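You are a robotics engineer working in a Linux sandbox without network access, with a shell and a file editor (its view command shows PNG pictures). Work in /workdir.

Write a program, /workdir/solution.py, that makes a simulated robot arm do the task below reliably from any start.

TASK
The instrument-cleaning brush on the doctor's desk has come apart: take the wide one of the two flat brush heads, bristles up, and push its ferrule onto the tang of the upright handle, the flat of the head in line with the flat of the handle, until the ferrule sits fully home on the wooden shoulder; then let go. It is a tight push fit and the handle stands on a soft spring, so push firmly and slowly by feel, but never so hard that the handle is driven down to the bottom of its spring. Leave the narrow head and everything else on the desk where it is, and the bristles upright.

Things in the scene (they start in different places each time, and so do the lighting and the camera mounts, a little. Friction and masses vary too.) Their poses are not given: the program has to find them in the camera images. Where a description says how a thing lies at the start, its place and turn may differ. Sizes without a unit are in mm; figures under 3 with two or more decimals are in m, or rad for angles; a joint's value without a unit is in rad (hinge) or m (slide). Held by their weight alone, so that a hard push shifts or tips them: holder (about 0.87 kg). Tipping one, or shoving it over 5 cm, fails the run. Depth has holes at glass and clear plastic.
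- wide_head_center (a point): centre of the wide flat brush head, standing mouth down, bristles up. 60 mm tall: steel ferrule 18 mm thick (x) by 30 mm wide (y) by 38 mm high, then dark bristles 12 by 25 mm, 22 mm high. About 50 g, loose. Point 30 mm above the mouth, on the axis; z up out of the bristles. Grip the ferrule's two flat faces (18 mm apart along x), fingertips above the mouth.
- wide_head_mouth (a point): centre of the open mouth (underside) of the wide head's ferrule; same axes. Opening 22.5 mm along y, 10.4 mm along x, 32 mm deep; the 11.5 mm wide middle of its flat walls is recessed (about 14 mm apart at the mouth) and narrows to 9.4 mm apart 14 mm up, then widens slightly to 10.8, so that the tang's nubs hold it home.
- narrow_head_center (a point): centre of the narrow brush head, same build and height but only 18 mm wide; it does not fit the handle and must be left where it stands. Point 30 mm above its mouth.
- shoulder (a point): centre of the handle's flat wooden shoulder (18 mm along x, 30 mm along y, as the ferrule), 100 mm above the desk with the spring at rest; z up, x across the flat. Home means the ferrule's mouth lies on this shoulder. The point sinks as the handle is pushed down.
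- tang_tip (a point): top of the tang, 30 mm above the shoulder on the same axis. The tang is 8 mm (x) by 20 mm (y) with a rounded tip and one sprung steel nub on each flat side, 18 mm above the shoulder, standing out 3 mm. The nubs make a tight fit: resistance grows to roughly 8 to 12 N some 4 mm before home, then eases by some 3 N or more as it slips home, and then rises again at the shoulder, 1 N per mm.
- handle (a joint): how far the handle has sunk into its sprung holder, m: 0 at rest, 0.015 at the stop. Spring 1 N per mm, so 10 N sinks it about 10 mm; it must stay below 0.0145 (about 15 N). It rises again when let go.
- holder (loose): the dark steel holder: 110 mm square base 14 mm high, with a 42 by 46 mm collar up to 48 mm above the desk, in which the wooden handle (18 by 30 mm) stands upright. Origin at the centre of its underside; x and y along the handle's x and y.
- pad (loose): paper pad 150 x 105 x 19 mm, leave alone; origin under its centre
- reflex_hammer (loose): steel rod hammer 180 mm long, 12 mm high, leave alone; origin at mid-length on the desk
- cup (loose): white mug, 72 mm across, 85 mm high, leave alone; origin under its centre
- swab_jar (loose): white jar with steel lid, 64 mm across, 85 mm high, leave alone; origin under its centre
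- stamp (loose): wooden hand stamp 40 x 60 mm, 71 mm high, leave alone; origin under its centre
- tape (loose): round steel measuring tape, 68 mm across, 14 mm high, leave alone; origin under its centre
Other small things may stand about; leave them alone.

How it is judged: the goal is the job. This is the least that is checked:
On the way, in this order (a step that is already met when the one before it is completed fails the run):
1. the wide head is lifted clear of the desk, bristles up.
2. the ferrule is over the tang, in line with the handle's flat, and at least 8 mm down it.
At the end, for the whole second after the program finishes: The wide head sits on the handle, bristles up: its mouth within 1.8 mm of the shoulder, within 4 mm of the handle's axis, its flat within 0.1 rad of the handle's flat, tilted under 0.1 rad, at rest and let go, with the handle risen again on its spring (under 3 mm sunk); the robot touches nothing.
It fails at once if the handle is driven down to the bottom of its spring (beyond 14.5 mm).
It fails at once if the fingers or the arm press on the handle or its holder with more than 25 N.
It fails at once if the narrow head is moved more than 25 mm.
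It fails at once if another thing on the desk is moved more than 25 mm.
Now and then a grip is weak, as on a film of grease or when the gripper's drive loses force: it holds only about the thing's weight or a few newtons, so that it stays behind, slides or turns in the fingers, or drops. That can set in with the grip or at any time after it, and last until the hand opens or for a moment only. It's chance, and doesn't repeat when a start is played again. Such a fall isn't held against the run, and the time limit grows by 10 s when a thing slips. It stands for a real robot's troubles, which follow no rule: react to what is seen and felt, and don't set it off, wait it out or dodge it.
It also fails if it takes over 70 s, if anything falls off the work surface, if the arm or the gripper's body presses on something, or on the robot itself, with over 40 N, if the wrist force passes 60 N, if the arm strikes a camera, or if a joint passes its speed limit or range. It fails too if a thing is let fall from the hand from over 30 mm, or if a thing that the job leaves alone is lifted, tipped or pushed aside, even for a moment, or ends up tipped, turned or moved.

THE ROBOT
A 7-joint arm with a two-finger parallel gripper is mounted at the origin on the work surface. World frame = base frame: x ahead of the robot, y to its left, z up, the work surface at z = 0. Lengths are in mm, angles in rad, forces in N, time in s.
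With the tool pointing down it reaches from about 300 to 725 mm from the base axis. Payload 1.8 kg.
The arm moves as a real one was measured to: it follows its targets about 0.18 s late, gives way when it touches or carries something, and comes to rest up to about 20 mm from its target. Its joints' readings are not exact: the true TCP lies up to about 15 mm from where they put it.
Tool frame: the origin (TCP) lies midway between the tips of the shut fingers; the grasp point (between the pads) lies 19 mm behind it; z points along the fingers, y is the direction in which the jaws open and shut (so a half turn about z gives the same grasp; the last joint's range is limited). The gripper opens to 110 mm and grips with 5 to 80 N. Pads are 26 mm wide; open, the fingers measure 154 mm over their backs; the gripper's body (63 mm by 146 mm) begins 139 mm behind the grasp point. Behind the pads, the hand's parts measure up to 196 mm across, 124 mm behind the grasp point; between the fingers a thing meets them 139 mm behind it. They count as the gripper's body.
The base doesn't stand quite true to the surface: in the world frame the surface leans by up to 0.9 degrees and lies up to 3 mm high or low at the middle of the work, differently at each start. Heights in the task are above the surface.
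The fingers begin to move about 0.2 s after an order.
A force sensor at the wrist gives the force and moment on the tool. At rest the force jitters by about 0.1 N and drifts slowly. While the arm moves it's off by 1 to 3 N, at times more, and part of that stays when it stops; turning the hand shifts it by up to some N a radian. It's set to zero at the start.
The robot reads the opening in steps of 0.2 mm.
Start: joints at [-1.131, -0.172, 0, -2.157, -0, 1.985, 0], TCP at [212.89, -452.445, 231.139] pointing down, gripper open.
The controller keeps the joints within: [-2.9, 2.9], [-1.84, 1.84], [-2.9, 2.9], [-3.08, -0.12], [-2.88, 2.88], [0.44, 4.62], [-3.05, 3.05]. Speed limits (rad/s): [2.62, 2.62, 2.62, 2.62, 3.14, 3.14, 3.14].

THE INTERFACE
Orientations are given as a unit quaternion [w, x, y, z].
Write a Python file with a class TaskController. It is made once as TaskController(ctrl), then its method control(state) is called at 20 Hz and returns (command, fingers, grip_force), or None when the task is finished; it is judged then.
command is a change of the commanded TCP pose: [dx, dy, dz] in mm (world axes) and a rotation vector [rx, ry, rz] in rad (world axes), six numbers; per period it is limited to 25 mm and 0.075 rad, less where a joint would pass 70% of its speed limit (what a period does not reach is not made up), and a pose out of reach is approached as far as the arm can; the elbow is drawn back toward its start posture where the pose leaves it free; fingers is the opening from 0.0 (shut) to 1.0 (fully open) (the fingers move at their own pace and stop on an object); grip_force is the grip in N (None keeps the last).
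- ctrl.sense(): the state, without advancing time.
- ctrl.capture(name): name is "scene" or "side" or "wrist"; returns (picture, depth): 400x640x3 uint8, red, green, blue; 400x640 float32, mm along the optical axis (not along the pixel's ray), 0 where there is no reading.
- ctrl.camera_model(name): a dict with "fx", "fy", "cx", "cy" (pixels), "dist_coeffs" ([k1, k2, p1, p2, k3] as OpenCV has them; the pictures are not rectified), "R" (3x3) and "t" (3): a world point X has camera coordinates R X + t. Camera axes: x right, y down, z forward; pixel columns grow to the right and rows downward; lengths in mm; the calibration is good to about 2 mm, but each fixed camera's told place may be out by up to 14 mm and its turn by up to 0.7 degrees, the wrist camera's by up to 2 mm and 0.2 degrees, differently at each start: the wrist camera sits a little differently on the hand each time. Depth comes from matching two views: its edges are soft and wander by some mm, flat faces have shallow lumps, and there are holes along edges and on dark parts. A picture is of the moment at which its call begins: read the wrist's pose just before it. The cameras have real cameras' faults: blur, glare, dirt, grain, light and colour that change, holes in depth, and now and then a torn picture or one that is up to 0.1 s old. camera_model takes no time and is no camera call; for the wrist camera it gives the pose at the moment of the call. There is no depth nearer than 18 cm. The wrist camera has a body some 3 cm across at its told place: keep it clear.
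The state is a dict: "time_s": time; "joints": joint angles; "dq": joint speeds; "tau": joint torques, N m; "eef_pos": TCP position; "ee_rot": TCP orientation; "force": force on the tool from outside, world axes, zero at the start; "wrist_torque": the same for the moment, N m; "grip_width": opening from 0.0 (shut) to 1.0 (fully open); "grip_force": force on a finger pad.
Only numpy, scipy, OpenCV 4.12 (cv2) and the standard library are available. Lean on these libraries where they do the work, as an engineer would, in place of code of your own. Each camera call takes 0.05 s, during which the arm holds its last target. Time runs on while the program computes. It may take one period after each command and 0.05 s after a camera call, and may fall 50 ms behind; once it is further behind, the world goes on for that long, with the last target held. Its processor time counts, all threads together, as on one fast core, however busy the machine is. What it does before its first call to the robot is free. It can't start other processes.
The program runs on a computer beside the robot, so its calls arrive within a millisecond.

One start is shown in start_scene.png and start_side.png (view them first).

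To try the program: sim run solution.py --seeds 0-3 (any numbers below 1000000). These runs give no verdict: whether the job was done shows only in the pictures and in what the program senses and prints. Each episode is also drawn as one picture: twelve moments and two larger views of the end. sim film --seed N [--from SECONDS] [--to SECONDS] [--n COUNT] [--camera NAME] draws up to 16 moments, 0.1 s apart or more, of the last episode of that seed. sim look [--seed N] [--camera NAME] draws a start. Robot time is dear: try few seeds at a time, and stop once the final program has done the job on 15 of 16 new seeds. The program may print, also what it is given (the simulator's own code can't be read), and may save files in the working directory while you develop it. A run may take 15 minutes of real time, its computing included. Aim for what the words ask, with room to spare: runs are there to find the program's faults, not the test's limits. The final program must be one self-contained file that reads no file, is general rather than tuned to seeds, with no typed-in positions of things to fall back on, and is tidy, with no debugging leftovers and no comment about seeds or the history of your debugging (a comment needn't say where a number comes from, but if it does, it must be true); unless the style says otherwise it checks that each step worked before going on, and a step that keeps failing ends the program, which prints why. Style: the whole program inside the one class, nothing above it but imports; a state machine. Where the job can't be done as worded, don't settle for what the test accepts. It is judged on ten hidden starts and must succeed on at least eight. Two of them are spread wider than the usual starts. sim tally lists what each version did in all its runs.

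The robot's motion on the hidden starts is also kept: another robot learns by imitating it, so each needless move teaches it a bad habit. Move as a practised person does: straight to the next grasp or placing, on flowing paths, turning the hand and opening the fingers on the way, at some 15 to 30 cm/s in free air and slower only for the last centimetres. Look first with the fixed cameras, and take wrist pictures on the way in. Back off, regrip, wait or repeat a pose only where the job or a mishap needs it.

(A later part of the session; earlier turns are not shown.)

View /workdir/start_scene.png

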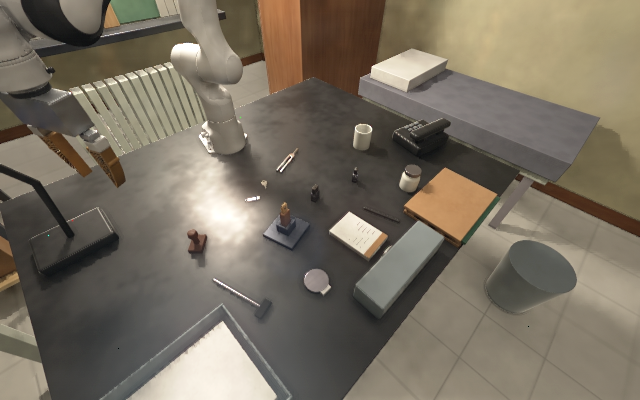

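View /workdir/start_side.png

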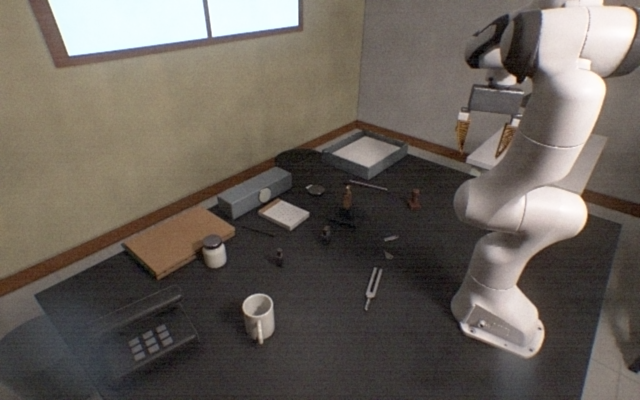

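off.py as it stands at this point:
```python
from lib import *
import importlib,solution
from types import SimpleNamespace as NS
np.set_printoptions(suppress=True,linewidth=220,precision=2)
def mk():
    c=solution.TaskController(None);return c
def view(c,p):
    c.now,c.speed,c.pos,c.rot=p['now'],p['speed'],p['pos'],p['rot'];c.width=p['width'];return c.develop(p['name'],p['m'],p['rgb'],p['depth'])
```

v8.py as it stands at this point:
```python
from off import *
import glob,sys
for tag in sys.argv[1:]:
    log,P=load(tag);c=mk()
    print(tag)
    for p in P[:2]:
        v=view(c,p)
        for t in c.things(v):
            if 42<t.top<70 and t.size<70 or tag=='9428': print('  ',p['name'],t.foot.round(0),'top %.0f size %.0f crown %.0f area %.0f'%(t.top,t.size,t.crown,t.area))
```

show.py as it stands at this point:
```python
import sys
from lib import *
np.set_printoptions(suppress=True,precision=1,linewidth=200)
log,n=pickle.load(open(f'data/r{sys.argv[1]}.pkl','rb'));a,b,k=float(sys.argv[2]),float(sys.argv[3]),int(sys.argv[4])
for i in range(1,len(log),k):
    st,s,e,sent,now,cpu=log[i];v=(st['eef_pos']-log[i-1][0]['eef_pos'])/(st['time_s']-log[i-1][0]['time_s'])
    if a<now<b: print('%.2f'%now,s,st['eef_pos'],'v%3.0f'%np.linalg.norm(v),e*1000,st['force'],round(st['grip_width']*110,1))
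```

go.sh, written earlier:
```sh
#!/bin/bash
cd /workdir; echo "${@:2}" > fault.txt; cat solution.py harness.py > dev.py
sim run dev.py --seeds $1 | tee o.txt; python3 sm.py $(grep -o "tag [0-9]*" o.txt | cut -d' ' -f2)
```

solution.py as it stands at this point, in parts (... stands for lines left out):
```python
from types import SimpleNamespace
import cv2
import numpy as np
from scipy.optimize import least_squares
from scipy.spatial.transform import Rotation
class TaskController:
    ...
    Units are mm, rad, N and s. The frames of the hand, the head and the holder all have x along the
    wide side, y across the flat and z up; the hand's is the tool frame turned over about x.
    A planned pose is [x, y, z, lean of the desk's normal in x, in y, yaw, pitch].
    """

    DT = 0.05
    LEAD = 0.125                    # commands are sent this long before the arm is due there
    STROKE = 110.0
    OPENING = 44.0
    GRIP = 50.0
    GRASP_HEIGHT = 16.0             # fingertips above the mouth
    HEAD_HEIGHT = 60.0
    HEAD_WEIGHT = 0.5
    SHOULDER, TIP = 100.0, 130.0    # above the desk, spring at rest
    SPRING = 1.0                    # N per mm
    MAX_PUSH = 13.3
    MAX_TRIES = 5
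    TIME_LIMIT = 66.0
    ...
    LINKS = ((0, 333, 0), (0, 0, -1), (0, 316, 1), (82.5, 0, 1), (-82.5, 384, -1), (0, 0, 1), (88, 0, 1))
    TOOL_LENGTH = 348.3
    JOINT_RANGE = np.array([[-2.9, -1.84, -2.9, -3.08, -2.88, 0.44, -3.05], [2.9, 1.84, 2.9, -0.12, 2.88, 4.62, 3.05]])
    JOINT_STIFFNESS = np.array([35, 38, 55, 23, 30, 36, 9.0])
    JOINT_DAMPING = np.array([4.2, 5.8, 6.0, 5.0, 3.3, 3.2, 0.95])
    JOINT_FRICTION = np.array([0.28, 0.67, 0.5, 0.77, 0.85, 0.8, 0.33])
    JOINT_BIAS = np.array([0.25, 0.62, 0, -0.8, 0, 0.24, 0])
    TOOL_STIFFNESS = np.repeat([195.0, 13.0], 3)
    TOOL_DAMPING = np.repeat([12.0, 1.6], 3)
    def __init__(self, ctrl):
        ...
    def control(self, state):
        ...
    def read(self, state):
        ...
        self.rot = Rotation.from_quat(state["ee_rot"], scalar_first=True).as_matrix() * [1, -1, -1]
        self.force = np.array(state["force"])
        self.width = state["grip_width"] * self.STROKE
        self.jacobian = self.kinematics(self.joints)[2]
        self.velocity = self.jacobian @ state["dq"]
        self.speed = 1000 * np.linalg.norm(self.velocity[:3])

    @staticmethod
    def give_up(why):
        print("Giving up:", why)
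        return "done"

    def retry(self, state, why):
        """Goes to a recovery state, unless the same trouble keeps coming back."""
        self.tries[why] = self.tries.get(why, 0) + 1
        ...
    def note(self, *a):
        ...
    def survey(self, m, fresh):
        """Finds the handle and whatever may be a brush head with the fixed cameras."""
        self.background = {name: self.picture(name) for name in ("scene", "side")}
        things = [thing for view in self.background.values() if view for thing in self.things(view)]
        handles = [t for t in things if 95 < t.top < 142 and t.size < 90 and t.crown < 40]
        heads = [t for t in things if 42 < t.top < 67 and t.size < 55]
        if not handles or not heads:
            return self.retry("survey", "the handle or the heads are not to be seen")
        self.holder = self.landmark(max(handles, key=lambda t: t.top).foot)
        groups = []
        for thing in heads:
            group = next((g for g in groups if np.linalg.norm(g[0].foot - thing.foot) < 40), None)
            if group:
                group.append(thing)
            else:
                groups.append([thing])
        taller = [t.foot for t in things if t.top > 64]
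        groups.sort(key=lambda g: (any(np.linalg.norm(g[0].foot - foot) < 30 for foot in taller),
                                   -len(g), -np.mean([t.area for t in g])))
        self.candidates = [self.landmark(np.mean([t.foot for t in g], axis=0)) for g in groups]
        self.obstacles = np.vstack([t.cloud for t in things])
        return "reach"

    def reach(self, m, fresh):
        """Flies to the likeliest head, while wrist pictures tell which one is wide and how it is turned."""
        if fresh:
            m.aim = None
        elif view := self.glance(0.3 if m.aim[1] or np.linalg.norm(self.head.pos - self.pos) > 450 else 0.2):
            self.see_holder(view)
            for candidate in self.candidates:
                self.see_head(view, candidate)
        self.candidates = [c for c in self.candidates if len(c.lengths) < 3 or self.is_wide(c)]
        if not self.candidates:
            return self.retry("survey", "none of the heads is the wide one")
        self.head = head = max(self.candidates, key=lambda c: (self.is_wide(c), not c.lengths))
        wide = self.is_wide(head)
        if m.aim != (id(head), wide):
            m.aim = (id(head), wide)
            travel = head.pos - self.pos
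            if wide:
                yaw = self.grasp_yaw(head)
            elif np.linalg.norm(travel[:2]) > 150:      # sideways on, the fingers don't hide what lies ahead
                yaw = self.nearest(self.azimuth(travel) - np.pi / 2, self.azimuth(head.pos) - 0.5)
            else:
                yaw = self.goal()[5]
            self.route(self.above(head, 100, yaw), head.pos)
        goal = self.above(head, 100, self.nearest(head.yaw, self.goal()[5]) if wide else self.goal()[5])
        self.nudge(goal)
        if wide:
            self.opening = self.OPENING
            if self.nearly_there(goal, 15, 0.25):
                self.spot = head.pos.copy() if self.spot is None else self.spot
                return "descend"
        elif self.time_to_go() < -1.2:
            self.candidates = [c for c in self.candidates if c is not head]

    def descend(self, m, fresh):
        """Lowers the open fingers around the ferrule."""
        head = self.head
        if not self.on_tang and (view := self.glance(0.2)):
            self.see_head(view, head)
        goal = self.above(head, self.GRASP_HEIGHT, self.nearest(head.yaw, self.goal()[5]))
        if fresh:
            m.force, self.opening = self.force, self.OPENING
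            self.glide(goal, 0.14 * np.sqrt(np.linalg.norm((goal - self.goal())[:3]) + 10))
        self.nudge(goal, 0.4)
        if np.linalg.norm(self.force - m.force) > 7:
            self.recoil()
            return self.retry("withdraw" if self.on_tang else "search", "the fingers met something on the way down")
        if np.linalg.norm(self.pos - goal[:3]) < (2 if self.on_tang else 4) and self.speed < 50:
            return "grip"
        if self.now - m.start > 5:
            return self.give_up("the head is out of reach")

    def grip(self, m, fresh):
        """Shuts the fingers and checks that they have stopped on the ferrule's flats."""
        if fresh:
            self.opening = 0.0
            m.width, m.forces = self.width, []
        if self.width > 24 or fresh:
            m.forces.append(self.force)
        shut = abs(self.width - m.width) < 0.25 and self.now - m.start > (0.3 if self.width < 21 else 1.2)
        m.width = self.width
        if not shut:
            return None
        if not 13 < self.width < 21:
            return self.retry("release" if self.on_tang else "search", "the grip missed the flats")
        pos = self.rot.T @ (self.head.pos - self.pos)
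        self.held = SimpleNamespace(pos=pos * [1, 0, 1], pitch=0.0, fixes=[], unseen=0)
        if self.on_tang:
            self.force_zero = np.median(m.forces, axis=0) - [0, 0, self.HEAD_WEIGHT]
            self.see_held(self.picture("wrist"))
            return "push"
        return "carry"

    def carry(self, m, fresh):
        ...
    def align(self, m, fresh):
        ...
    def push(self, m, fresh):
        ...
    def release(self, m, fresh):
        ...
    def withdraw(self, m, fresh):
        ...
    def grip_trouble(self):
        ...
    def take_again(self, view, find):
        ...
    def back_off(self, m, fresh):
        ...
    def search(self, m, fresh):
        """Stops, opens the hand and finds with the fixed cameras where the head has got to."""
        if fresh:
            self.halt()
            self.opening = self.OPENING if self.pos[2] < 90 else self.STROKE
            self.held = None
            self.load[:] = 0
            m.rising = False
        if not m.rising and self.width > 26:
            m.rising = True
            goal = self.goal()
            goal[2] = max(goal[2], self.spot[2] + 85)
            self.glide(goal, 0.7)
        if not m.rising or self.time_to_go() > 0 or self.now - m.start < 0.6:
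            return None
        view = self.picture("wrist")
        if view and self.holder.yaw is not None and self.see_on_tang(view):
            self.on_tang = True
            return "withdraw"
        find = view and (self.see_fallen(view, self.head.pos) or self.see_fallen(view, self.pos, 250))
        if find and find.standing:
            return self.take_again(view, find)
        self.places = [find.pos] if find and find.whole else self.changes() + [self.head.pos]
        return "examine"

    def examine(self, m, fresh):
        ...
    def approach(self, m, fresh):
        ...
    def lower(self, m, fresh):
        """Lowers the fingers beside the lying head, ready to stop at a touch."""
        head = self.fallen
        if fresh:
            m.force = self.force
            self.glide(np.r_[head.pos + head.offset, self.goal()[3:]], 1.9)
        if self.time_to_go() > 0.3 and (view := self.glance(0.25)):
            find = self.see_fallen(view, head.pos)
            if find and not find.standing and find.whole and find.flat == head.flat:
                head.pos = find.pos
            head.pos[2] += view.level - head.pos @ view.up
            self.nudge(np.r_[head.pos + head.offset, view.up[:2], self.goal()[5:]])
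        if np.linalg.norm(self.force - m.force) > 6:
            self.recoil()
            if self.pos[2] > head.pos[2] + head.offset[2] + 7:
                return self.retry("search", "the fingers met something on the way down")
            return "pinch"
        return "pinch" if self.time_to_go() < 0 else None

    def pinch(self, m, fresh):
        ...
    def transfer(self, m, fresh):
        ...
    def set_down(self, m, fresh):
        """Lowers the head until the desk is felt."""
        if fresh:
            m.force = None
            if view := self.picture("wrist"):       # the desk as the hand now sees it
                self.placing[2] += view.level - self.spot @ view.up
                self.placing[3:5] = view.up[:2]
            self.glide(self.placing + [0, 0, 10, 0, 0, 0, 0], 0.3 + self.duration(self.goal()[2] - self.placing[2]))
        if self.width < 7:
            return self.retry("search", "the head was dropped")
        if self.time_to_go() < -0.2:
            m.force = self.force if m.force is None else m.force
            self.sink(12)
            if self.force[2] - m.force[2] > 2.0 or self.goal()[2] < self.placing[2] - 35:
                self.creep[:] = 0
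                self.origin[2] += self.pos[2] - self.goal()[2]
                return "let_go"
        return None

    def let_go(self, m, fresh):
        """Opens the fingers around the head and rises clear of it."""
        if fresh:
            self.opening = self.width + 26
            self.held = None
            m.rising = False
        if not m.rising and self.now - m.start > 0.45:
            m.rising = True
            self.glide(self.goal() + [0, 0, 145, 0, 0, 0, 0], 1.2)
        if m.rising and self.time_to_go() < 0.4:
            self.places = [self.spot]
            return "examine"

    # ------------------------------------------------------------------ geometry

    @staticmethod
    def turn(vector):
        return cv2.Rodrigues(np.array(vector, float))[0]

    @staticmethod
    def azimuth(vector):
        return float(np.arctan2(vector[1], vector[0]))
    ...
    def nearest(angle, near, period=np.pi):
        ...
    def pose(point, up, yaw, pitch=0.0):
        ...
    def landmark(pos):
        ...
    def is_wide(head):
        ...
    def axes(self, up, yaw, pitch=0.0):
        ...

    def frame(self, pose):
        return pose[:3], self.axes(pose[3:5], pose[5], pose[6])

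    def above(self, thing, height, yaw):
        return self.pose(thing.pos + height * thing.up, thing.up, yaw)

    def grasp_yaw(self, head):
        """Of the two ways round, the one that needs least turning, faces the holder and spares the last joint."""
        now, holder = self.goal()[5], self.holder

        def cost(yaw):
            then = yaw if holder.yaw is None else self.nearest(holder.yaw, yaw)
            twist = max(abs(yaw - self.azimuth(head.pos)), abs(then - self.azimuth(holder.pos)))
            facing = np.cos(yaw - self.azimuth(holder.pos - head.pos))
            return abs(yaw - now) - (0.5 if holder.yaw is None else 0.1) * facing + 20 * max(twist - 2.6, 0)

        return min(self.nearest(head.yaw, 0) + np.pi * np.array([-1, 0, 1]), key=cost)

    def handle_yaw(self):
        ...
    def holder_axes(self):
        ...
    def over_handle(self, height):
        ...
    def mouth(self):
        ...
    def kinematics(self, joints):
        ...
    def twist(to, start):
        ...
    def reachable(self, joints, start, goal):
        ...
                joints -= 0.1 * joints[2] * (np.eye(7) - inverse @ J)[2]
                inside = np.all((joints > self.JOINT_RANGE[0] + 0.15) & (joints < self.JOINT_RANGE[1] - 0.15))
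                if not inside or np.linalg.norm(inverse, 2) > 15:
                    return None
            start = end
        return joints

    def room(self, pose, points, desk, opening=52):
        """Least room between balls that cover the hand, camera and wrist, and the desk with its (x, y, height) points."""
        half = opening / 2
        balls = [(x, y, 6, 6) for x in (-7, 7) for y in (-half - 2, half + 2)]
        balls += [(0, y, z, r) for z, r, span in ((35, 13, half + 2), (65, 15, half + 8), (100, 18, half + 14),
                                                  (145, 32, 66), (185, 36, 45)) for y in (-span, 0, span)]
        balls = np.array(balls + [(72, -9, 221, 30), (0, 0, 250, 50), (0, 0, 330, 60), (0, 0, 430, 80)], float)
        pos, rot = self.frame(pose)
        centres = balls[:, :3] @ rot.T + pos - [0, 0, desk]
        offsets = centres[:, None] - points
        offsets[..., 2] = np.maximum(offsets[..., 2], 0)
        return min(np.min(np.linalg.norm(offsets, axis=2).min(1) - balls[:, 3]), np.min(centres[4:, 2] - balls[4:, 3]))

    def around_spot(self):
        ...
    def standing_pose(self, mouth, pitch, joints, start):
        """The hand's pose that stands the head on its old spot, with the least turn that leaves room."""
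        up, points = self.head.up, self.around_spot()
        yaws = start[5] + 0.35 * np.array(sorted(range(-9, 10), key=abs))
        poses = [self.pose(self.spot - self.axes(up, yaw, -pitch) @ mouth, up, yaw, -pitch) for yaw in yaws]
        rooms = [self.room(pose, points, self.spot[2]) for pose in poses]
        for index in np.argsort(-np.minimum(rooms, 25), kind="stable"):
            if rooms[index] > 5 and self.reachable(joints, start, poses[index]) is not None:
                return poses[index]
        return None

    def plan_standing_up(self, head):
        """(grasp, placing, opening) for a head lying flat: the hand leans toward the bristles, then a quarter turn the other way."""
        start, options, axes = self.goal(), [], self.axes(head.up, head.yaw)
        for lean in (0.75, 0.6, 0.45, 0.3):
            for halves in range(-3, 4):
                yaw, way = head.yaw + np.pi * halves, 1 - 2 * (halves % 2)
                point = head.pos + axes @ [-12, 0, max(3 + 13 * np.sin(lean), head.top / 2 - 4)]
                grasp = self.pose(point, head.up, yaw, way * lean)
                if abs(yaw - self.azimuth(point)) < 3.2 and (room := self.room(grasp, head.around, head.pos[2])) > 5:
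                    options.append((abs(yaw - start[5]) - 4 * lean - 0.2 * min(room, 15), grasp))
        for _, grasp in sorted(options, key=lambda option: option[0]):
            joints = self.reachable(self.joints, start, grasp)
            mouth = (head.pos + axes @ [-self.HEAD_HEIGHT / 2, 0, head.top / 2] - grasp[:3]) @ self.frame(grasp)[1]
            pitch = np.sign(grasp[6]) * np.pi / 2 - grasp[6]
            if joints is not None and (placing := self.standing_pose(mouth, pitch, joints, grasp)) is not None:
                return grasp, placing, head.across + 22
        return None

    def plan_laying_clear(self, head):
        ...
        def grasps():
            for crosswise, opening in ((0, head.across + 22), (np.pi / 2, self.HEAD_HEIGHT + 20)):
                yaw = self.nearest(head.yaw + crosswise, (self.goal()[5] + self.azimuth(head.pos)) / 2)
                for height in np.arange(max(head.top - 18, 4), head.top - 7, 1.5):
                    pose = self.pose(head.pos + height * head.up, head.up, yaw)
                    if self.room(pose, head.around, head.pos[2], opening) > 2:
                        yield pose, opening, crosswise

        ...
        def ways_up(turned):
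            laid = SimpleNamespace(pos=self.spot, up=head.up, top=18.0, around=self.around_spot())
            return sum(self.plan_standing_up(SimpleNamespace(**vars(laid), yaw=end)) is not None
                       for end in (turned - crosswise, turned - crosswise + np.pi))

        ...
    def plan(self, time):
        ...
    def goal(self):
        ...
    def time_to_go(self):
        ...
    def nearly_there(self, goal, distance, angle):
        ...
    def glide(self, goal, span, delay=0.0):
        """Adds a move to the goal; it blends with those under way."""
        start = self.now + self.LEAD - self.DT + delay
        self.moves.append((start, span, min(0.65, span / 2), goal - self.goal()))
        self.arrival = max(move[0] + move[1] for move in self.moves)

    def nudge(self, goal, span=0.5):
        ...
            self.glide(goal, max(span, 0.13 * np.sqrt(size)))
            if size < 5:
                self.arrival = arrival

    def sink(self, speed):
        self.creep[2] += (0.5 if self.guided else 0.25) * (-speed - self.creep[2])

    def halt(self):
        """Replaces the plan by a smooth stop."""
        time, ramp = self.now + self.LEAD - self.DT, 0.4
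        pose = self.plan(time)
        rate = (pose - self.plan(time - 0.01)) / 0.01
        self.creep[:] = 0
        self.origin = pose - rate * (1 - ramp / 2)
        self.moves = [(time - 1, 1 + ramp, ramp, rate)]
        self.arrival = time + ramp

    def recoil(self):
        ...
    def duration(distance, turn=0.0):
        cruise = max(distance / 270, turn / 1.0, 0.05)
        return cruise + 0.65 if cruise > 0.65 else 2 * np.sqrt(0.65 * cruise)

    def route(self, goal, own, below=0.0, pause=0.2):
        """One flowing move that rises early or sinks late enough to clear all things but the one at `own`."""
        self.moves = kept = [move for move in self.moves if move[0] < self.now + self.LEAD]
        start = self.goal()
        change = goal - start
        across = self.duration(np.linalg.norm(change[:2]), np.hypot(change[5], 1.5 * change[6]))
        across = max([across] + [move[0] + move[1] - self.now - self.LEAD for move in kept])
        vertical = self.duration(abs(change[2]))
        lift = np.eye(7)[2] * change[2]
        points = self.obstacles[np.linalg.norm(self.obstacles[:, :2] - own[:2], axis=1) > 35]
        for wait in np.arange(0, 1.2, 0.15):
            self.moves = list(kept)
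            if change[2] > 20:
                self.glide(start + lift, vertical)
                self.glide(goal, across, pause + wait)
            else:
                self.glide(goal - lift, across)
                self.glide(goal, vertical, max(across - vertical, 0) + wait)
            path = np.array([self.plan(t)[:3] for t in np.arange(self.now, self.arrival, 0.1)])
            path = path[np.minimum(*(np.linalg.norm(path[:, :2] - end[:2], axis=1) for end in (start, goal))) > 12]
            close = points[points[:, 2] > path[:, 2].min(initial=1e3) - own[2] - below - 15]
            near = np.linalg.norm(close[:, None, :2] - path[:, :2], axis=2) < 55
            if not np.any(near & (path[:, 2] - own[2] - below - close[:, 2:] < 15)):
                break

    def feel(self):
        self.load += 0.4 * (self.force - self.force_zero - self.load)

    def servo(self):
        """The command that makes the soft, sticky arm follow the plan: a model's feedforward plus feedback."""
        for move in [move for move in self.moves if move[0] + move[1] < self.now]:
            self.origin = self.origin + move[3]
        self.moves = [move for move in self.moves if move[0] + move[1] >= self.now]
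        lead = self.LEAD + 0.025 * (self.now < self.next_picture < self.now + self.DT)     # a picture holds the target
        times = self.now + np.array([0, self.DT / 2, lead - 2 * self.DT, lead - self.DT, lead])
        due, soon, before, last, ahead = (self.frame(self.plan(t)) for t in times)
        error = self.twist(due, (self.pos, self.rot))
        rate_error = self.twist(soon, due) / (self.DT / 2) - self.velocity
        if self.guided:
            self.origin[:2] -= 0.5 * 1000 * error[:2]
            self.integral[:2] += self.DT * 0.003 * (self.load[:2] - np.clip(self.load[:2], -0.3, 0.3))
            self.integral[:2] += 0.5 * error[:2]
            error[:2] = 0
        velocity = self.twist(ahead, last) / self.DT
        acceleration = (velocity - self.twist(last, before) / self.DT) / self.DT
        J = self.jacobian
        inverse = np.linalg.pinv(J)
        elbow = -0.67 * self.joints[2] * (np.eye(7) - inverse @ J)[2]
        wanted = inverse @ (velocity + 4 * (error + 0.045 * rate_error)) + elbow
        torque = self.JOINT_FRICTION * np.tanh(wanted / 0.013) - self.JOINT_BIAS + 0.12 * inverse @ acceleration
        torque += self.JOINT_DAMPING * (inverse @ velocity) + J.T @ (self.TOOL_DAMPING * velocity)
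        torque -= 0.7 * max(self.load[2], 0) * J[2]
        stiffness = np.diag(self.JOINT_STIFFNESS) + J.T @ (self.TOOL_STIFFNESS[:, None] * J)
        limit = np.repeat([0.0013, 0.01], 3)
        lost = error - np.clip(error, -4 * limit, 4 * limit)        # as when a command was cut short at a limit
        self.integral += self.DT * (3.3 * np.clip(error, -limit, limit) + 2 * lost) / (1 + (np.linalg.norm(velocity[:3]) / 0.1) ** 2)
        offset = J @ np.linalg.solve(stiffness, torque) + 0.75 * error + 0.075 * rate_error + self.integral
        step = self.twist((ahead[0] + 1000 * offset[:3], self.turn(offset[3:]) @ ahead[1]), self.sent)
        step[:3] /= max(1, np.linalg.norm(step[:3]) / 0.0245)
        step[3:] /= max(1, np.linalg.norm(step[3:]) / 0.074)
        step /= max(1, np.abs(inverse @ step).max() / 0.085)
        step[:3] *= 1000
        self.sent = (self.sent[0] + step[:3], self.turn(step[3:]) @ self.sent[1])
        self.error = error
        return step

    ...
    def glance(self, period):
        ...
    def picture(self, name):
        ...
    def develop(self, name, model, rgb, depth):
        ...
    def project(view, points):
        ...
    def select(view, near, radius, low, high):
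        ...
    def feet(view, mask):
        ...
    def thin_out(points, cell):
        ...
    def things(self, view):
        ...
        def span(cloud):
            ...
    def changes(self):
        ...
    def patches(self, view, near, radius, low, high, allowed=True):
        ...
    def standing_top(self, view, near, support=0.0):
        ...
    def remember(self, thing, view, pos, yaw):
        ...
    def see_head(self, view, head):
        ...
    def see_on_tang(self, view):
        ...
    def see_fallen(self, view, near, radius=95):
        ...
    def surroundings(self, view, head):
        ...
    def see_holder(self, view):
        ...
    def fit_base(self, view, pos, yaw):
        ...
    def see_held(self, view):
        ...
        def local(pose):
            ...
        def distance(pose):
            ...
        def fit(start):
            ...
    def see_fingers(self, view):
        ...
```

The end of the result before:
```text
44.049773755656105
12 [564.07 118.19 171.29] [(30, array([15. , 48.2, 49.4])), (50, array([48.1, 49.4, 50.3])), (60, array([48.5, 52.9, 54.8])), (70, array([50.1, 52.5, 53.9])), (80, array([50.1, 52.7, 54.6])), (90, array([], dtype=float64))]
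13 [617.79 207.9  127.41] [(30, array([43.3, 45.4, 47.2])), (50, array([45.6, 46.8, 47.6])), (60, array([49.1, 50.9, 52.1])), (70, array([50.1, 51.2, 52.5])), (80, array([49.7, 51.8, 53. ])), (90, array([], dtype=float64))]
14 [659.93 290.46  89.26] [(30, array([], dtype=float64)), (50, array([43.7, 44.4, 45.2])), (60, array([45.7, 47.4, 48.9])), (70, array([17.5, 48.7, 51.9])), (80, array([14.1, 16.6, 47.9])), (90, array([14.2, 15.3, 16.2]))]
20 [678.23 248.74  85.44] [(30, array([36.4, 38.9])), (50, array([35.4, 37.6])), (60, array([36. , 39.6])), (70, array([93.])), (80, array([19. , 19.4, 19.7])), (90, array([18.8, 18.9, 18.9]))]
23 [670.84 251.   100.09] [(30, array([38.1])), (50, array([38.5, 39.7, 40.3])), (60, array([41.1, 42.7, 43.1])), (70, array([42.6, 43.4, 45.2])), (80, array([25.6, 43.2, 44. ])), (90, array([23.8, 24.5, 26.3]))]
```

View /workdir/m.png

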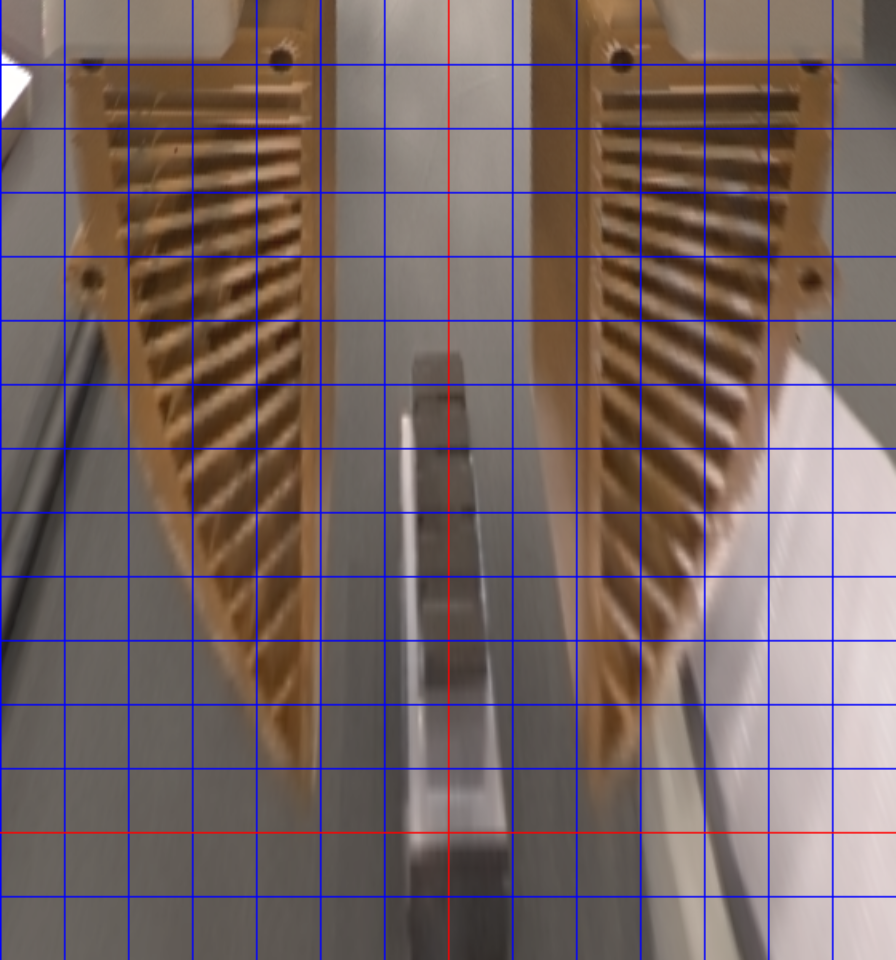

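```bash
cd /workdir && cat > v8.py <<'E'
from off import *
import glob,sys,re
for f in sorted(glob.glob('data/r*.pkl')):
    tag=re.findall(r'r(\d+)\.pkl',f)
    if not tag: continue
    tag=tag[0]
    try:
        log,n=pickle.load(open(f,'rb'));P=[pickle.load(open(f'data/p{tag}/{i}.pkl','rb')) for i in range(2)]
    except Exception as e: continue
    g=[l for l in log if l[1]=='grip']
    true=g[0][0]['eef_pos'][:2] if g else np.array([669,246])
    c=mk();out=[]
    for p in P:
        p.setdefault('width',110);v=view(c,p)
        for t in c.things(v):
            if 42<t.top<67 and t.size<55: out.append('%s%s(%.0f,%.0f) t%.0f s%.0f c%.0f a%.0f'%('*' if np.linalg.norm(t.foot[:2]-true)<45 else '',p['name'][:2],*t.foot[:2],t.top,t.size,t.crown,t.area))
    d=[l[0]['force'] for l in log if l[1]=='descend' and (not g or l[4]<g[0][4])]
    print(tag,' | '.join(out),'dFz',np.round((np.array(d)-d[0])[:,2].max(),1) if d else '')
E
python3 v8.py
```

```text
1183 sc(561,27) t57 s27 c21 a608 | *sc(570,179) t62 s37 c24 a1060 | si(419,-337) t59 s16 c15 a547 | si(568,35) t56 s22 c20 a584 | *si(578,182) t56 s27 c22 a1041 dFz 1.0
1484 sc(354,468) t53 s20 c17 a248 | *sc(436,312) t62 s29 c22 a958 | sc(476,107) t57 s29 c23 a707 | *si(439,313) t60 s42 c27 a1089 | si(464,-345) t63 s44 c39 a742 | si(484,108) t55 s20 c18 a484 dFz 2.7
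2393 *sc(499,-13) t59 s36 c25 a807 | sc(511,232) t58 s23 c22 a581 | si(412,-377) t67 s38 c36 a899 | *si(497,-10) t57 s40 c23 a956 | si(513,231) t56 s24 c21 a427 dFz 0.0
2420 sc(516,25) t59 s20 c14 a502 | *sc(540,258) t57 s41 c37 a664 | si(513,29) t48 s21 c21 a366 | *si(530,274) t58 s40 c25 a660 dFz 1.8
2584 sc(461,246) t55 s22 c20 a555 | *sc(540,152) t63 s25 c23 a925 | si(399,-368) t66 s39 c41 a629 | si(459,265) t52 s36 c26 a559 | si(529,178) t54 s39 c31 a981 dFz 0.7
3064 sc(504,96) t58 s35 c22 a753 | *sc(646,258) t57 s26 c27 a868 | si(368,-371) t64 s35 c34 a721 | si(498,97) t53 s34 c21 a575 | *si(639,262) t62 s31 c24 a947 dFz 0.0
3238 sc(509,194) t57 s25 c22 a566 | *sc(547,-64) t61 s42 c26 a1118 | si(482,190) t55 s27 c24 a558 | *si(522,-71) t59 s32 c24 a1034 dFz 1.1
3668 sc(514,32) t54 s16 c13 a388 | *sc(577,197) t57 s33 c27 a1052 | si(516,26) t54 s17 c19 a417 | *si(577,196) t58 s31 c24 a803 dFz 0.0
4157 *sc(483,-13) t57 s25 c21 a472 | sc(510,244) t57 s32 c16 a587 | si(343,-327) t63 s31 c28 a699 | *si(466,10) t55 s40 c40 a687 | si(488,263) t54 s27 c18 a577 dFz 1.0
4640 *sc(545,75) t60 s38 c21 a1015 | sc(554,208) t54 s25 c19 a590 | si(419,-315) t61 s18 c14 a413 | *si(551,66) t58 s29 c25 a713 | si(564,200) t54 s28 c22 a481 dFz 0.3
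5291 *sc(503,269) t58 s38 c31 a932 | sc(523,79) t53 s17 c17 a407 | si(438,-359) t60 s40 c36 a721 | *si(513,280) t61 s35 c23 a1025 | si(537,88) t54 s20 c17 a482 dFz 1.9
5605 sc(526,24) t56 s21 c17 a627 | *sc(580,238) t55 s42 c35 a978 | si(436,-378) t65 s41 c30 a697 | si(526,43) t54 s23 c22 a429 | *si(574,265) t59 s28 c27 a975 dFz 0.8
5997 *sc(426,61) t61 s25 c27 a776 | sc(449,259) t54 s36 c22 a746 | si(369,-373) t66 s26 c23 a656 | *si(422,72) t60 s42 c22 a956 | si(450,269) t59 s21 c18 a619 | si(547,-123) t56 s31 c31 a116 dFz 2.5
6127 *sc(539,81) t60 s37 c26 a872 | sc(569,245) t54 s33 c31 a666 | si(372,-323) t65 s32 c33 a861 | *si(523,94) t55 s28 c27 a820 | si(556,248) t55 s32 c23 a646 dFz 0.3
617 *sc(438,-40) t59 s32 c24 a893 | sc(530,199) t57 s24 c19 a520 | si(409,-386) t65 s34 c25 a674 | *si(456,-22) t55 s28 c26 a728 | si(549,-349) t63 s51 c30 a191 | si(550,209) t59 s39 c19 a692 dFz 0.8
6380 sc(494,214) t54 s41 c21 a579 | *sc(598,175) t61 s37 c25 a1030 | si(384,-295) t63 s32 c28 a687 | si(507,207) t57 s31 c20 a545 | *si(607,174) t56 s25 c22 a811 dFz 0.8
6459 sc(487,51) t57 s28 c24 a647 | *sc(511,243) t58 s30 c26 a823 | si(485,51) t57 s35 c25 a723 | *si(508,255) t62 s40 c27 a813 dFz 1.0
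7239 *sc(472,184) t58 s41 c23 a982 | sc(504,18) t58 s18 c11 a464 | si(451,-343) t62 s34 c41 a766 | *si(459,196) t59 s33 c26 a685 | si(496,27) t52 s26 c25 a518 dFz 1.0
8050 *sc(498,-42) t60 s33 c26 a798 | sc(522,196) t53 s27 c17 a524 | si(360,-387) t64 s43 c24 a672 | *si(504,-32) t53 s34 c32 a684 | si(523,201) t53 s24 c23 a461 dFz 0.1
9428 sc(354,472) t56 s37 c16 a175 | sc(542,97) t57 s26 c15 a559 | si(415,-382) t66 s36 c40 a743 | si(538,96) t50 s27 c19 a453 | *si(646,260) t55 s45 c27 a890 dFz 9.4
```

```bash
cd /workdir && cp solution.py bak9.py && cat > e20.py <<'E'
exec(open('ed.py').read())
R('''                                   -len(g), -np.mean([t.area for t in g])))''','''                                   -np.mean([t.area for t in g]) * (1 if len(g) > 1 else 0.75)))''')
R('''            m.aim = (id(head), wide)
            travel''','''            if m.aim and m.aim[0] != id(head):
                self.halt(self.RAMP)
            m.aim, m.height = (id(head), wide), self.hover(head.pos)
            travel''')
R('self.route(self.above(head, 100, yaw), head.pos)','self.route(self.above(head, m.height, yaw), head.pos)')
R('goal = self.above(head, 100, self','goal = self.above(head, m.height, self')
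R('''    STROKE = 110.0
''','''    RAMP = 0.65                     # time taken to reach cruising speed
    STROKE = 110.0
''')
R('''            m.force, self.opening = self.force, self.OPENING
            self.glide''','''            m.force = self.force
            self.glide''')
R('''        if np.linalg.norm(self.force - m.force) > 7:
            self.recoil()
            return self.retry("withdraw"''','''        self.opening = self.opening_around(head)
        if self.touched(m.force):
            self.recoil()
            return self.retry("withdraw"''')
R('''        if np.linalg.norm(self.force - m.force) > 6:
''','''        if self.touched(m.force):
''')
R('''    def feel(self):''','''    def touched(self, before):
        """Whether the sinking hand has met something. Sideways, braking alone gives several N."""
        change = self.force - before
        return change[2] > 5 or np.linalg.norm(change) > 10

    def feel(self):''')
R('if self.width > 24 or fresh:','if self.width > 21 or fresh:')
R('''    def grasp_yaw(self, head):''','''    def hover(self, place):
        """The height over a place at which the fingertips clear all that stands around it."""
        near = np.linalg.norm(self.obstacles[:, :2] - place[:2], axis=1) < 90
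        return np.max(self.obstacles[near, 2], initial=70) + 30

    def opening_around(self, head):
        """The wedge-shaped fingers close in as they sink past the ferrule's top, so that their backs spare tall neighbours."""
        height = self.plan(self.now + 0.25)[2] - head.pos[2]
        return float(np.interp(height, [20, 36, 56], [24, 34, self.OPENING]))

    def grasp_yaw(self, head):''')
R('''            self.opening = self.OPENING if self.pos[2] < 90 else self.STROKE
            self.held = None
            self.load[:] = 0
            m.rising = False
        if not m.rising and self.width > 26:
            m.rising = True
            goal = self.goal()
            goal[2] = max(goal[2], self.spot[2] + 85)
            self.glide(goal, 0.7)
''','''            self.opening = min(max(self.width + 6, 28), self.STROKE)
            self.held = None
            self.load[:] = 0
            m.rising = False
        if not m.rising and self.width > 22:
            m.rising = True
            goal = self.goal()
            goal[2] = max(goal[2], self.spot[2] + self.hover(goal))
            self.glide(goal, 0.8)
        if self.pos[2] > self.spot[2] + 130:
            self.opening = self.STROKE
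        elif self.pos[2] > self.spot[2] + 50:
            self.opening = max(self.opening, self.OPENING)
''')
R('self.opening = self.width + 26','self.opening = self.width + 16')
R('''((35, 13, half + 2), (65, 15, half + 8), (100, 18, half + 14),''','''((35, 13, half + 5), (65, 16, half + 13), (100, 19, half + 19),''')
R('def room(self, pose, points, desk, opening=52):','def room(self, pose, points, desk, opening):')
R('rooms = [self.room(pose, points, self.spot[2]) for','rooms = [self.room(pose, points, self.spot[2], 34) for')
R('''        start, options, axes = self.goal(), [], self.axes(head.up, head.yaw)
''','''        start, options, axes, opening = self.goal(), [], self.axes(head.up, head.yaw), head.across + 20
''')
R('self.room(grasp, head.around, head.pos[2])) > 5','self.room(grasp, head.around, head.pos[2], opening)) > 4')
R('return grasp, placing, head.across + 22','return grasp, placing, opening')
R('((0, head.across + 22), (np','((0, head.across + 20), (np')
R('top=18.0, around','top=18.0, across=30.0, around')
R('''    def halt(self):
        """Replaces the plan by a smooth stop."""
        time, ramp = self.now + self.LEAD - self.DT, 0.4
''','''    def halt(self, ramp=0.4):
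        """Replaces the plan by a smooth stop; a move begun at the same time turns it into a curve."""
        time = self.now + self.LEAD - self.DT
''')
R('min(0.65, span / 2)','min(self.RAMP, span / 2)')
R('''    @staticmethod
    def duration(distance, turn=0.0):''','''    def duration(self, distance, turn=0.0):''')
R('return cruise + 0.65 if cruise > 0.65 else 2 * np.sqrt(0.65 * cruise)','return cruise + self.RAMP if cruise > self.RAMP else 2 * np.sqrt(self.RAMP * cruise)')
R('''                self.glide(goal, vertical, max(across - vertical, 0) + wait)
''','''                span = np.clip(across + 0.2, vertical, vertical + 0.6)
                self.glide(goal, span, max(across + 0.2 - span, 0) + wait)
''')
R('own[2] - below - 15]','own[2] - below - 22]')
R('axis=2) < 55','axis=2) < 40 + self.opening / 2')
R('close[:, 2:] < 15)','close[:, 2:] < 22)')
R('''        lead = self.LEAD + 0.025''','''        lag = np.linalg.norm(self.plan(self.now)[:3] - self.pos)
        if lag > 18:        # the plan waits for an arm that cannot keep up
            delay = min((lag - 18) / 20, 0.6) * self.DT
            self.moves = [(start + delay, *rest) for start, *rest in self.moves]
            self.arrival += delay if self.moves else 0
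        lead = self.LEAD + 0.025''')
W()
E
python3 e20.py && ./go.sh 23 && python3 show.py 9428 0 9 2
```

```text
seed 23: ran (14.65 s)
  peaks (forces smoothed over 0.04 s; joint_speed as a share of its limit): {'wrist_N': 10.53, 'joint_speed': 0.34}
  printed:
    reach@0.10 descend@3.30 grip@4.60 carry@4.90 align@7.30 push@8.80 release@11.40 withdraw@12.10 The wide head sits home on the handle.
    done@13.35 
    tag 9428 slowest 0.028
seed 23 drawn, picture: /workdir/pics/film_32_23.png
1 run
9428 at130 [-0.2  0.5] 126 [-0.2  0.6] entryF [0.5 0.4 0.3] home [ 0.4  0.  90.8] Fmax 11.0 Fend 10.1 gap 1.1 lat 0.8 relF 10.5 3.8 ['0.330'] [' [ -2.9  -13.23   0.01] 196 139 444'] ['1.106']
0.20 reach [ 212.3 -451.3  230.1] v  0 [ 0.   0.  -0.  -1.8 -0.8  0. ] [-0.1  0.  -0. ] 110.0
0.30 reach [ 212.3 -451.3  230.1] v  1 [ 0.6  1.  -0.  -1.8 -0.9  0.8] [ 0.1 -0.3  0.1] 110.0
0.40 reach [ 213.1 -449.4  230. ] v 31 [ 2.4  3.3  0.1 -1.5 -0.9  1.3] [-0.6 -0.8  0.2] 110.0
0.55 reach [ 221.8 -435.2  229.6] v136 [ 3.   4.4  0.6 -1.1 -0.4  1.4] [-0.2 -2.   1. ] 110.0
0.65 reach [ 233.  -418.2  230.1] v215 [ 2.   4.  -0.  -0.3 -0.1  1.8] [-1.9 -0.8 -0.1] 110.0
0.80 reach [ 246.6 -396.8  231.1] v265 [ 0.3  2.6 -1.4  2.7  1.7 -0.7] [-0.4 -0.8 -0.1] 110.0
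0.90 reach [ 269.9 -359.6  232.2] v287 [-1.4  0.6 -2.1  5.6  3.3 -2.4] [1.4 1.1 0.1] 110.0
1.00 reach [ 282.8 -336.9  232.9] v258 [-0.2  0.9 -2.8  7.1  2.3 -2.3] [-0.6  0.2  0.2] 110.0
1.15 reach [ 303.9 -302.4  232.9] v275 [-0.2  1.  -2.7  3.8  4.3 -1.8] [ 0.2 -0.4  0.4] 110.0
1.25 reach [ 318.1 -280.1  232.3] v260 [-0.4  1.8 -2.2  5.5  3.2 -1.8] [ 0.4 -0.1  1.3] 110.0
1.40 reach [ 331.7 -256.9  231.9] v274 [-0.2  1.1 -1.9  3.7  2.  -1.7] [0.1 0.8 0.6] 110.0
1.50 reach [ 353.8 -221.3  232.3] v268 [-1.   0.6 -2.2  5.   3.4 -2.3] [1.2 0.6 0.2] 110.0
1.60 reach [ 366.5 -199.7  232.1] v250 [ 0.4  2.  -2.   7.   2.5 -1.4] [ 0.3 -1.3  1.6] 110.0
1.75 reach [ 385.8 -164.9  231.6] v268 [ 2.2  1.8 -1.5  7.5  2.4 -1. ] [ 0.3  0.1 -0.1] 110.0
1.85 reach [ 399.7 -143.3  232.9] v253 [ 2.2  3.3 -2.8 11.   3.6 -0.5] [-0.3 -1.  -0.4] 110.0
2.00 reach [ 413.6 -121.2  233.1] v265 [ 2.7  4.  -2.5  9.3  1.3 -0.4] [-0.2  0.4 -0.5] 110.0
2.10 reach [434.7 -85.2 231.2] v277 [ 2.4  2.8 -1.   7.8 -0.5 -1. ] [-0.3 -1.2 -0.4] 110.0
2.20 reach [449.  -62.4 230.6] v271 [ 2.1  3.1 -0.5  4.6  1.6  0.4] [-0.  -0.4  0.4] 110.0
2.35 reach [471.  -28.3 231.9] v266 [ 1.2  3.6 -1.7 11.4  0.9 -3.5] [0.  0.8 0.8] 110.0
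2.50 reach [484.9  -4.5 231.8] v279 [ 1.7  2.  -1.4  9.7 -0.  -3.4] [ 0.3  1.4 -0.1] 110.0
2.60 reach [505.6  30.5 231. ] v259 [ 1.8  2.5 -1.4  8.2  0.3 -4.1] [ 0.   0.9 -0.4] 110.0
2.75 reach [527.3  61.7 228.7] v262 [ 1.1  5.9 -3.  16.7  1.8 -4.4] [1.  0.1 1.6] 110.0
2.90 reach [541.1  86.2 223.6] v286 [ 1.3  4.  -3.8 11.2  1.8 -5.1] [0.2 1.2 1.4] 110.0
3.00 reach [563.1 120.4 210. ] v285 [ 0.8  4.4 -3.2 11.7  3.  -6.6] [-0.3  0.3 -0. ] 84.1
3.10 reach [577.2 141.7 198.6] v285 [ 1.6  5.5 -2.6 10.6  0.2 -3.6] [-0.7 -0.2  0.7] 51.3
3.25 reach [603.1 176.4 181.7] v317 [-0.9  4.  -2.2  6.5  2.2 -4.6] [-0.1  0.6  1. ] 44.3
3.35 descend [620.4 199.4 170.2] v301 [-2.4  2.4 -1.6 -2.5  4.6 16.2] [-0.3  2.1  0.6] 44.0
3.50 descend [634.8 218.6 158.5] v252 [-2.2  0.9 -1.4 -0.9  0.5 -1. ] [-0.2  1.2 -0.8] 44.0
3.60 descend [650.7 242.7 139. ] v218 [-2.3 -3.1 -0.8 -2.9 -0.1 -5.7] [0.4 1.1 0.9] 44.0
3.75 descend [659.3 250.9 114.9] v177 [-1.3 -3.4  2.8 -4.4  0.4 -2. ] [-1.8  1.2 -0.5] 44.0
3.90 descend [662.8 249.5 100.5] v140 [-0.6 -0.8  3.2 -3.1 -2.6  6.2] [0.6 0.2 0.3] 44.0
4.00 descend [666.  247.7  83.1] v110 [-0.3 -0.3  1.9 -2.1 -1.9  5.6] [-1.2 -0.6 -0.1] 44.0
4.15 descend [667.9 247.9  66.8] v112 [-0.1 -1.1  0.7 -2.   0.5  1.5] [0.1 0.2 0.8] 44.0
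4.30 descend [668.3 247.5  55.1] v117 [ 0.2 -0.3  0.9 -1.  -0.8  6. ] [-0.6  1.1 -0.2] 41.8
4.40 descend [669.9 244.9  38.3] v109 [-0.9  1.9  1.5 -1.4 -0.8  7. ] [-0.7 -0.2 -0.5] 34.1
4.55 descend [670.6 244.4  25.7] v 78 [-1.4  2.8  3.  -4.4 -3.1  4.1] [-0.2  0.1 -0.2] 27.1
4.65 grip [670.  246.1  21.3] v 38 [-0.9  1.2  3.2 -4.1 -2.8  3.6] [-0.4  0.6 -0.6] 24.4
4.75 grip [669.7 248.1  20.4] v 21 [-0.6 -0.6  2.4 -3.1 -1.3  2.8] [-0.5  0.8 -0. ] 24.1
4.85 grip [669.4 249.   21.2] v 11 [-0.4 -1.3  1.4 -3.4 -1.6  1.3] [-1.   0.9 -0.5] 15.7
4.95 carry [669.8 248.   22.3] v 17 [-0.9 -0.3  0.3 -2.1 -1.1  0.7] [-0.7  0.4  0.2] 15.7
5.05 carry [670.4 247.2  22.7] v  6 [-1.4  0.5  0.2 -1.3 -0.1  1. ] [-0.4  0.5 -0.3] 15.7
5.20 carry [670.1 247.7  23.5] v 17 [-1.2 -0.5  3.4 -2.6 -0.1  0.3] [-0.7  0.4 -1. ] 15.7
5.30 carry [669.7 248.5  33.7] v 99 [-0.7 -0.8  5.7 -2.5  0.   0. ] [-0.9  0.4 -1.3] 15.7
5.40 carry [669.4 247.4  49.6] v183 [-0.4  0.5  6.3 -0.3 -2.8  1.3] [-0.3 -0.5 -1.5] 15.7
5.55 carry [671.5 247.1  88.1] v273 [-1.8  1.1  1.5 -1.4 -2.1  1.5] [-0.6  0.1 -0.1] 15.7
5.65 carry [672.2 247.2 115.9] v271 [-2.6 -1.2 -1.  -2.7  2.5  0.9] [-0.5  1.9 -0.1] 15.7
5.80 carry [669.5 242.4 140.3] v246 [-1.2 -4.2 -1.4 -2.7  1.7 -5.3] [-1.1  2.3  0.4] 15.7
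5.90 carry [665.4 221.5 172.3] v262 [-2.4 -4.6 -4.5 -2.4  4.6 -5.8] [-0.7  1.   2.3] 15.7
6.00 carry [661.3 200.7 185.8] v257 [-3.2 -5.4 -6.6 -5.5  6.7 -5.6] [-1.   1.2  2.7] 15.7
6.15 carry [650.4 157.6 190. ] v310 [-1.  -0.7 -4.  -3.7  1.5 -9.7] [-0.4 -0.4  1.9] 15.7
6.25 carry [644.  129.3 188.2] v274 [-0.5  1.3 -1.8 -2.5  0.5 -0. ] [-1.2 -1.  -0. ] 15.7
6.40 carry [638.  105.4 187. ] v242 [-0.1 -1.9 -0.1 -4.4 -1.4 -5.4] [ 1.  -0.4 -2. ] 15.7
6.50 carry [629.7  66.3 188.1] v277 [-0.  -1.1 -0.7 -3.2 -0.8 -2.1] [-1.7  0.1  0.2] 15.7
6.60 carry [623.9  39.7 189.3] v272 [ 0.1 -0.8 -1.7 -3.4  0.2 -0.4] [-0.8 -0.9 -0.1] 15.7
6.75 carry [613.9  -1.3 188.8] v285 [ 0.9  0.6 -1.4 -3.3 -0.6 -6.1] [-0.2 -0.1 -0.2] 15.7
6.85 carry [607.7 -27.3 187.6] v258 [ 1.   0.3 -0.4 -3.2 -1.3  1.6] [-0.6  0.7 -0.4] 15.7
7.00 carry [602.1 -52.  187.1] v255 [ 0.6 -1.4 -0.1 -4.  -1.4 -4.4] [ 0.2  0.6 -0.7] 15.7
7.10 carry [592.7 -93.1 187.6] v286 [ 1.   0.3 -0.5 -4.  -1.2 -0.2] [-0.5 -0.6 -0.1] 15.7
7.20 carry [ 586.5 -119.3  187.9] v265 [ 1.2  0.2 -0.8 -3.5 -1.   1.1] [-1.4  0.3 -0.8] 15.7
7.35 align [ 576.9 -157.7  187.7] v266 [ 1.9  0.1 -1.1 -3.3 -1.4 -3.9] [-0.6 -1.4 -0.7] 15.7
7.45 align [ 570.2 -181.4  187.4] v234 [ 3.6  1.8 -2.8 -1.9 -1.2  4.8] [-0.6  0.2 -0.9] 15.7
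7.60 align [ 566.2 -199.3  184.7] v168 [ 3.6  3.2 -2.1  0.6  0.2  4.2] [-0.7 -1.  -0.4] 15.7
7.70 align [ 563.6 -213.   176.5] v 85 [ 3.2  3.   0.3 -0.2 -2.   5.9] [-0.6 -0.9 -1.1] 15.7
7.85 align [ 563.9 -214.1  170.3] v 38 [ 0.9  0.4  1.5 -0.6 -1.6  3.2] [-1.  -0.3 -0.9] 15.7
8.00 align [ 562.8 -212.6  167.6] v 32 [ 0.5 -2.   0.9  0.2 -2.1 -1.2] [-0.5  1.1 -0.4] 15.7
8.10 align [ 559.9 -212.8  164.2] v 25 [ 1.3 -2.2  0.6 -0.1 -2.9 -1.8] [-0.9  0.5 -0.9] 15.7
8.25 align [ 560.1 -213.7  162.1] v 15 [ 0.6 -1.6 -0.4  0.1  0.1 -1.1] [-0.8  0.4 -0.2] 15.7
8.40 align [ 560.4 -214.1  160.8] v 15 [ 0.3 -1.3 -0.6 -0.  -0.4 -0.5] [-0.8  0.2 -0.3] 15.7
8.50 align [ 560.1 -214.5  158. ] v 20 [ 0.5 -1.  -0.1  0.1 -1.3  0.2] [-0.1  0.6 -0.4] 15.7
8.65 align [ 559.8 -215.6  156.1] v 13 [ 0.8  0.1 -0.2  0.5 -0.5  0.9] [-0.8  0.3 -0.5] 15.7
8.80 push [ 559.9 -215.6  155.4] v  7 [ 0.5  0.1 -1.  -0.1  0.1  1.9] [-0.9  0.2 -0.2] 15.7
8.90 push [ 560.  -215.5  153.1] v 19 [ 0.5  0.  -0.6 -0.1  0.2  2.1] [-0.7  0.2 -0.1] 15.7
```

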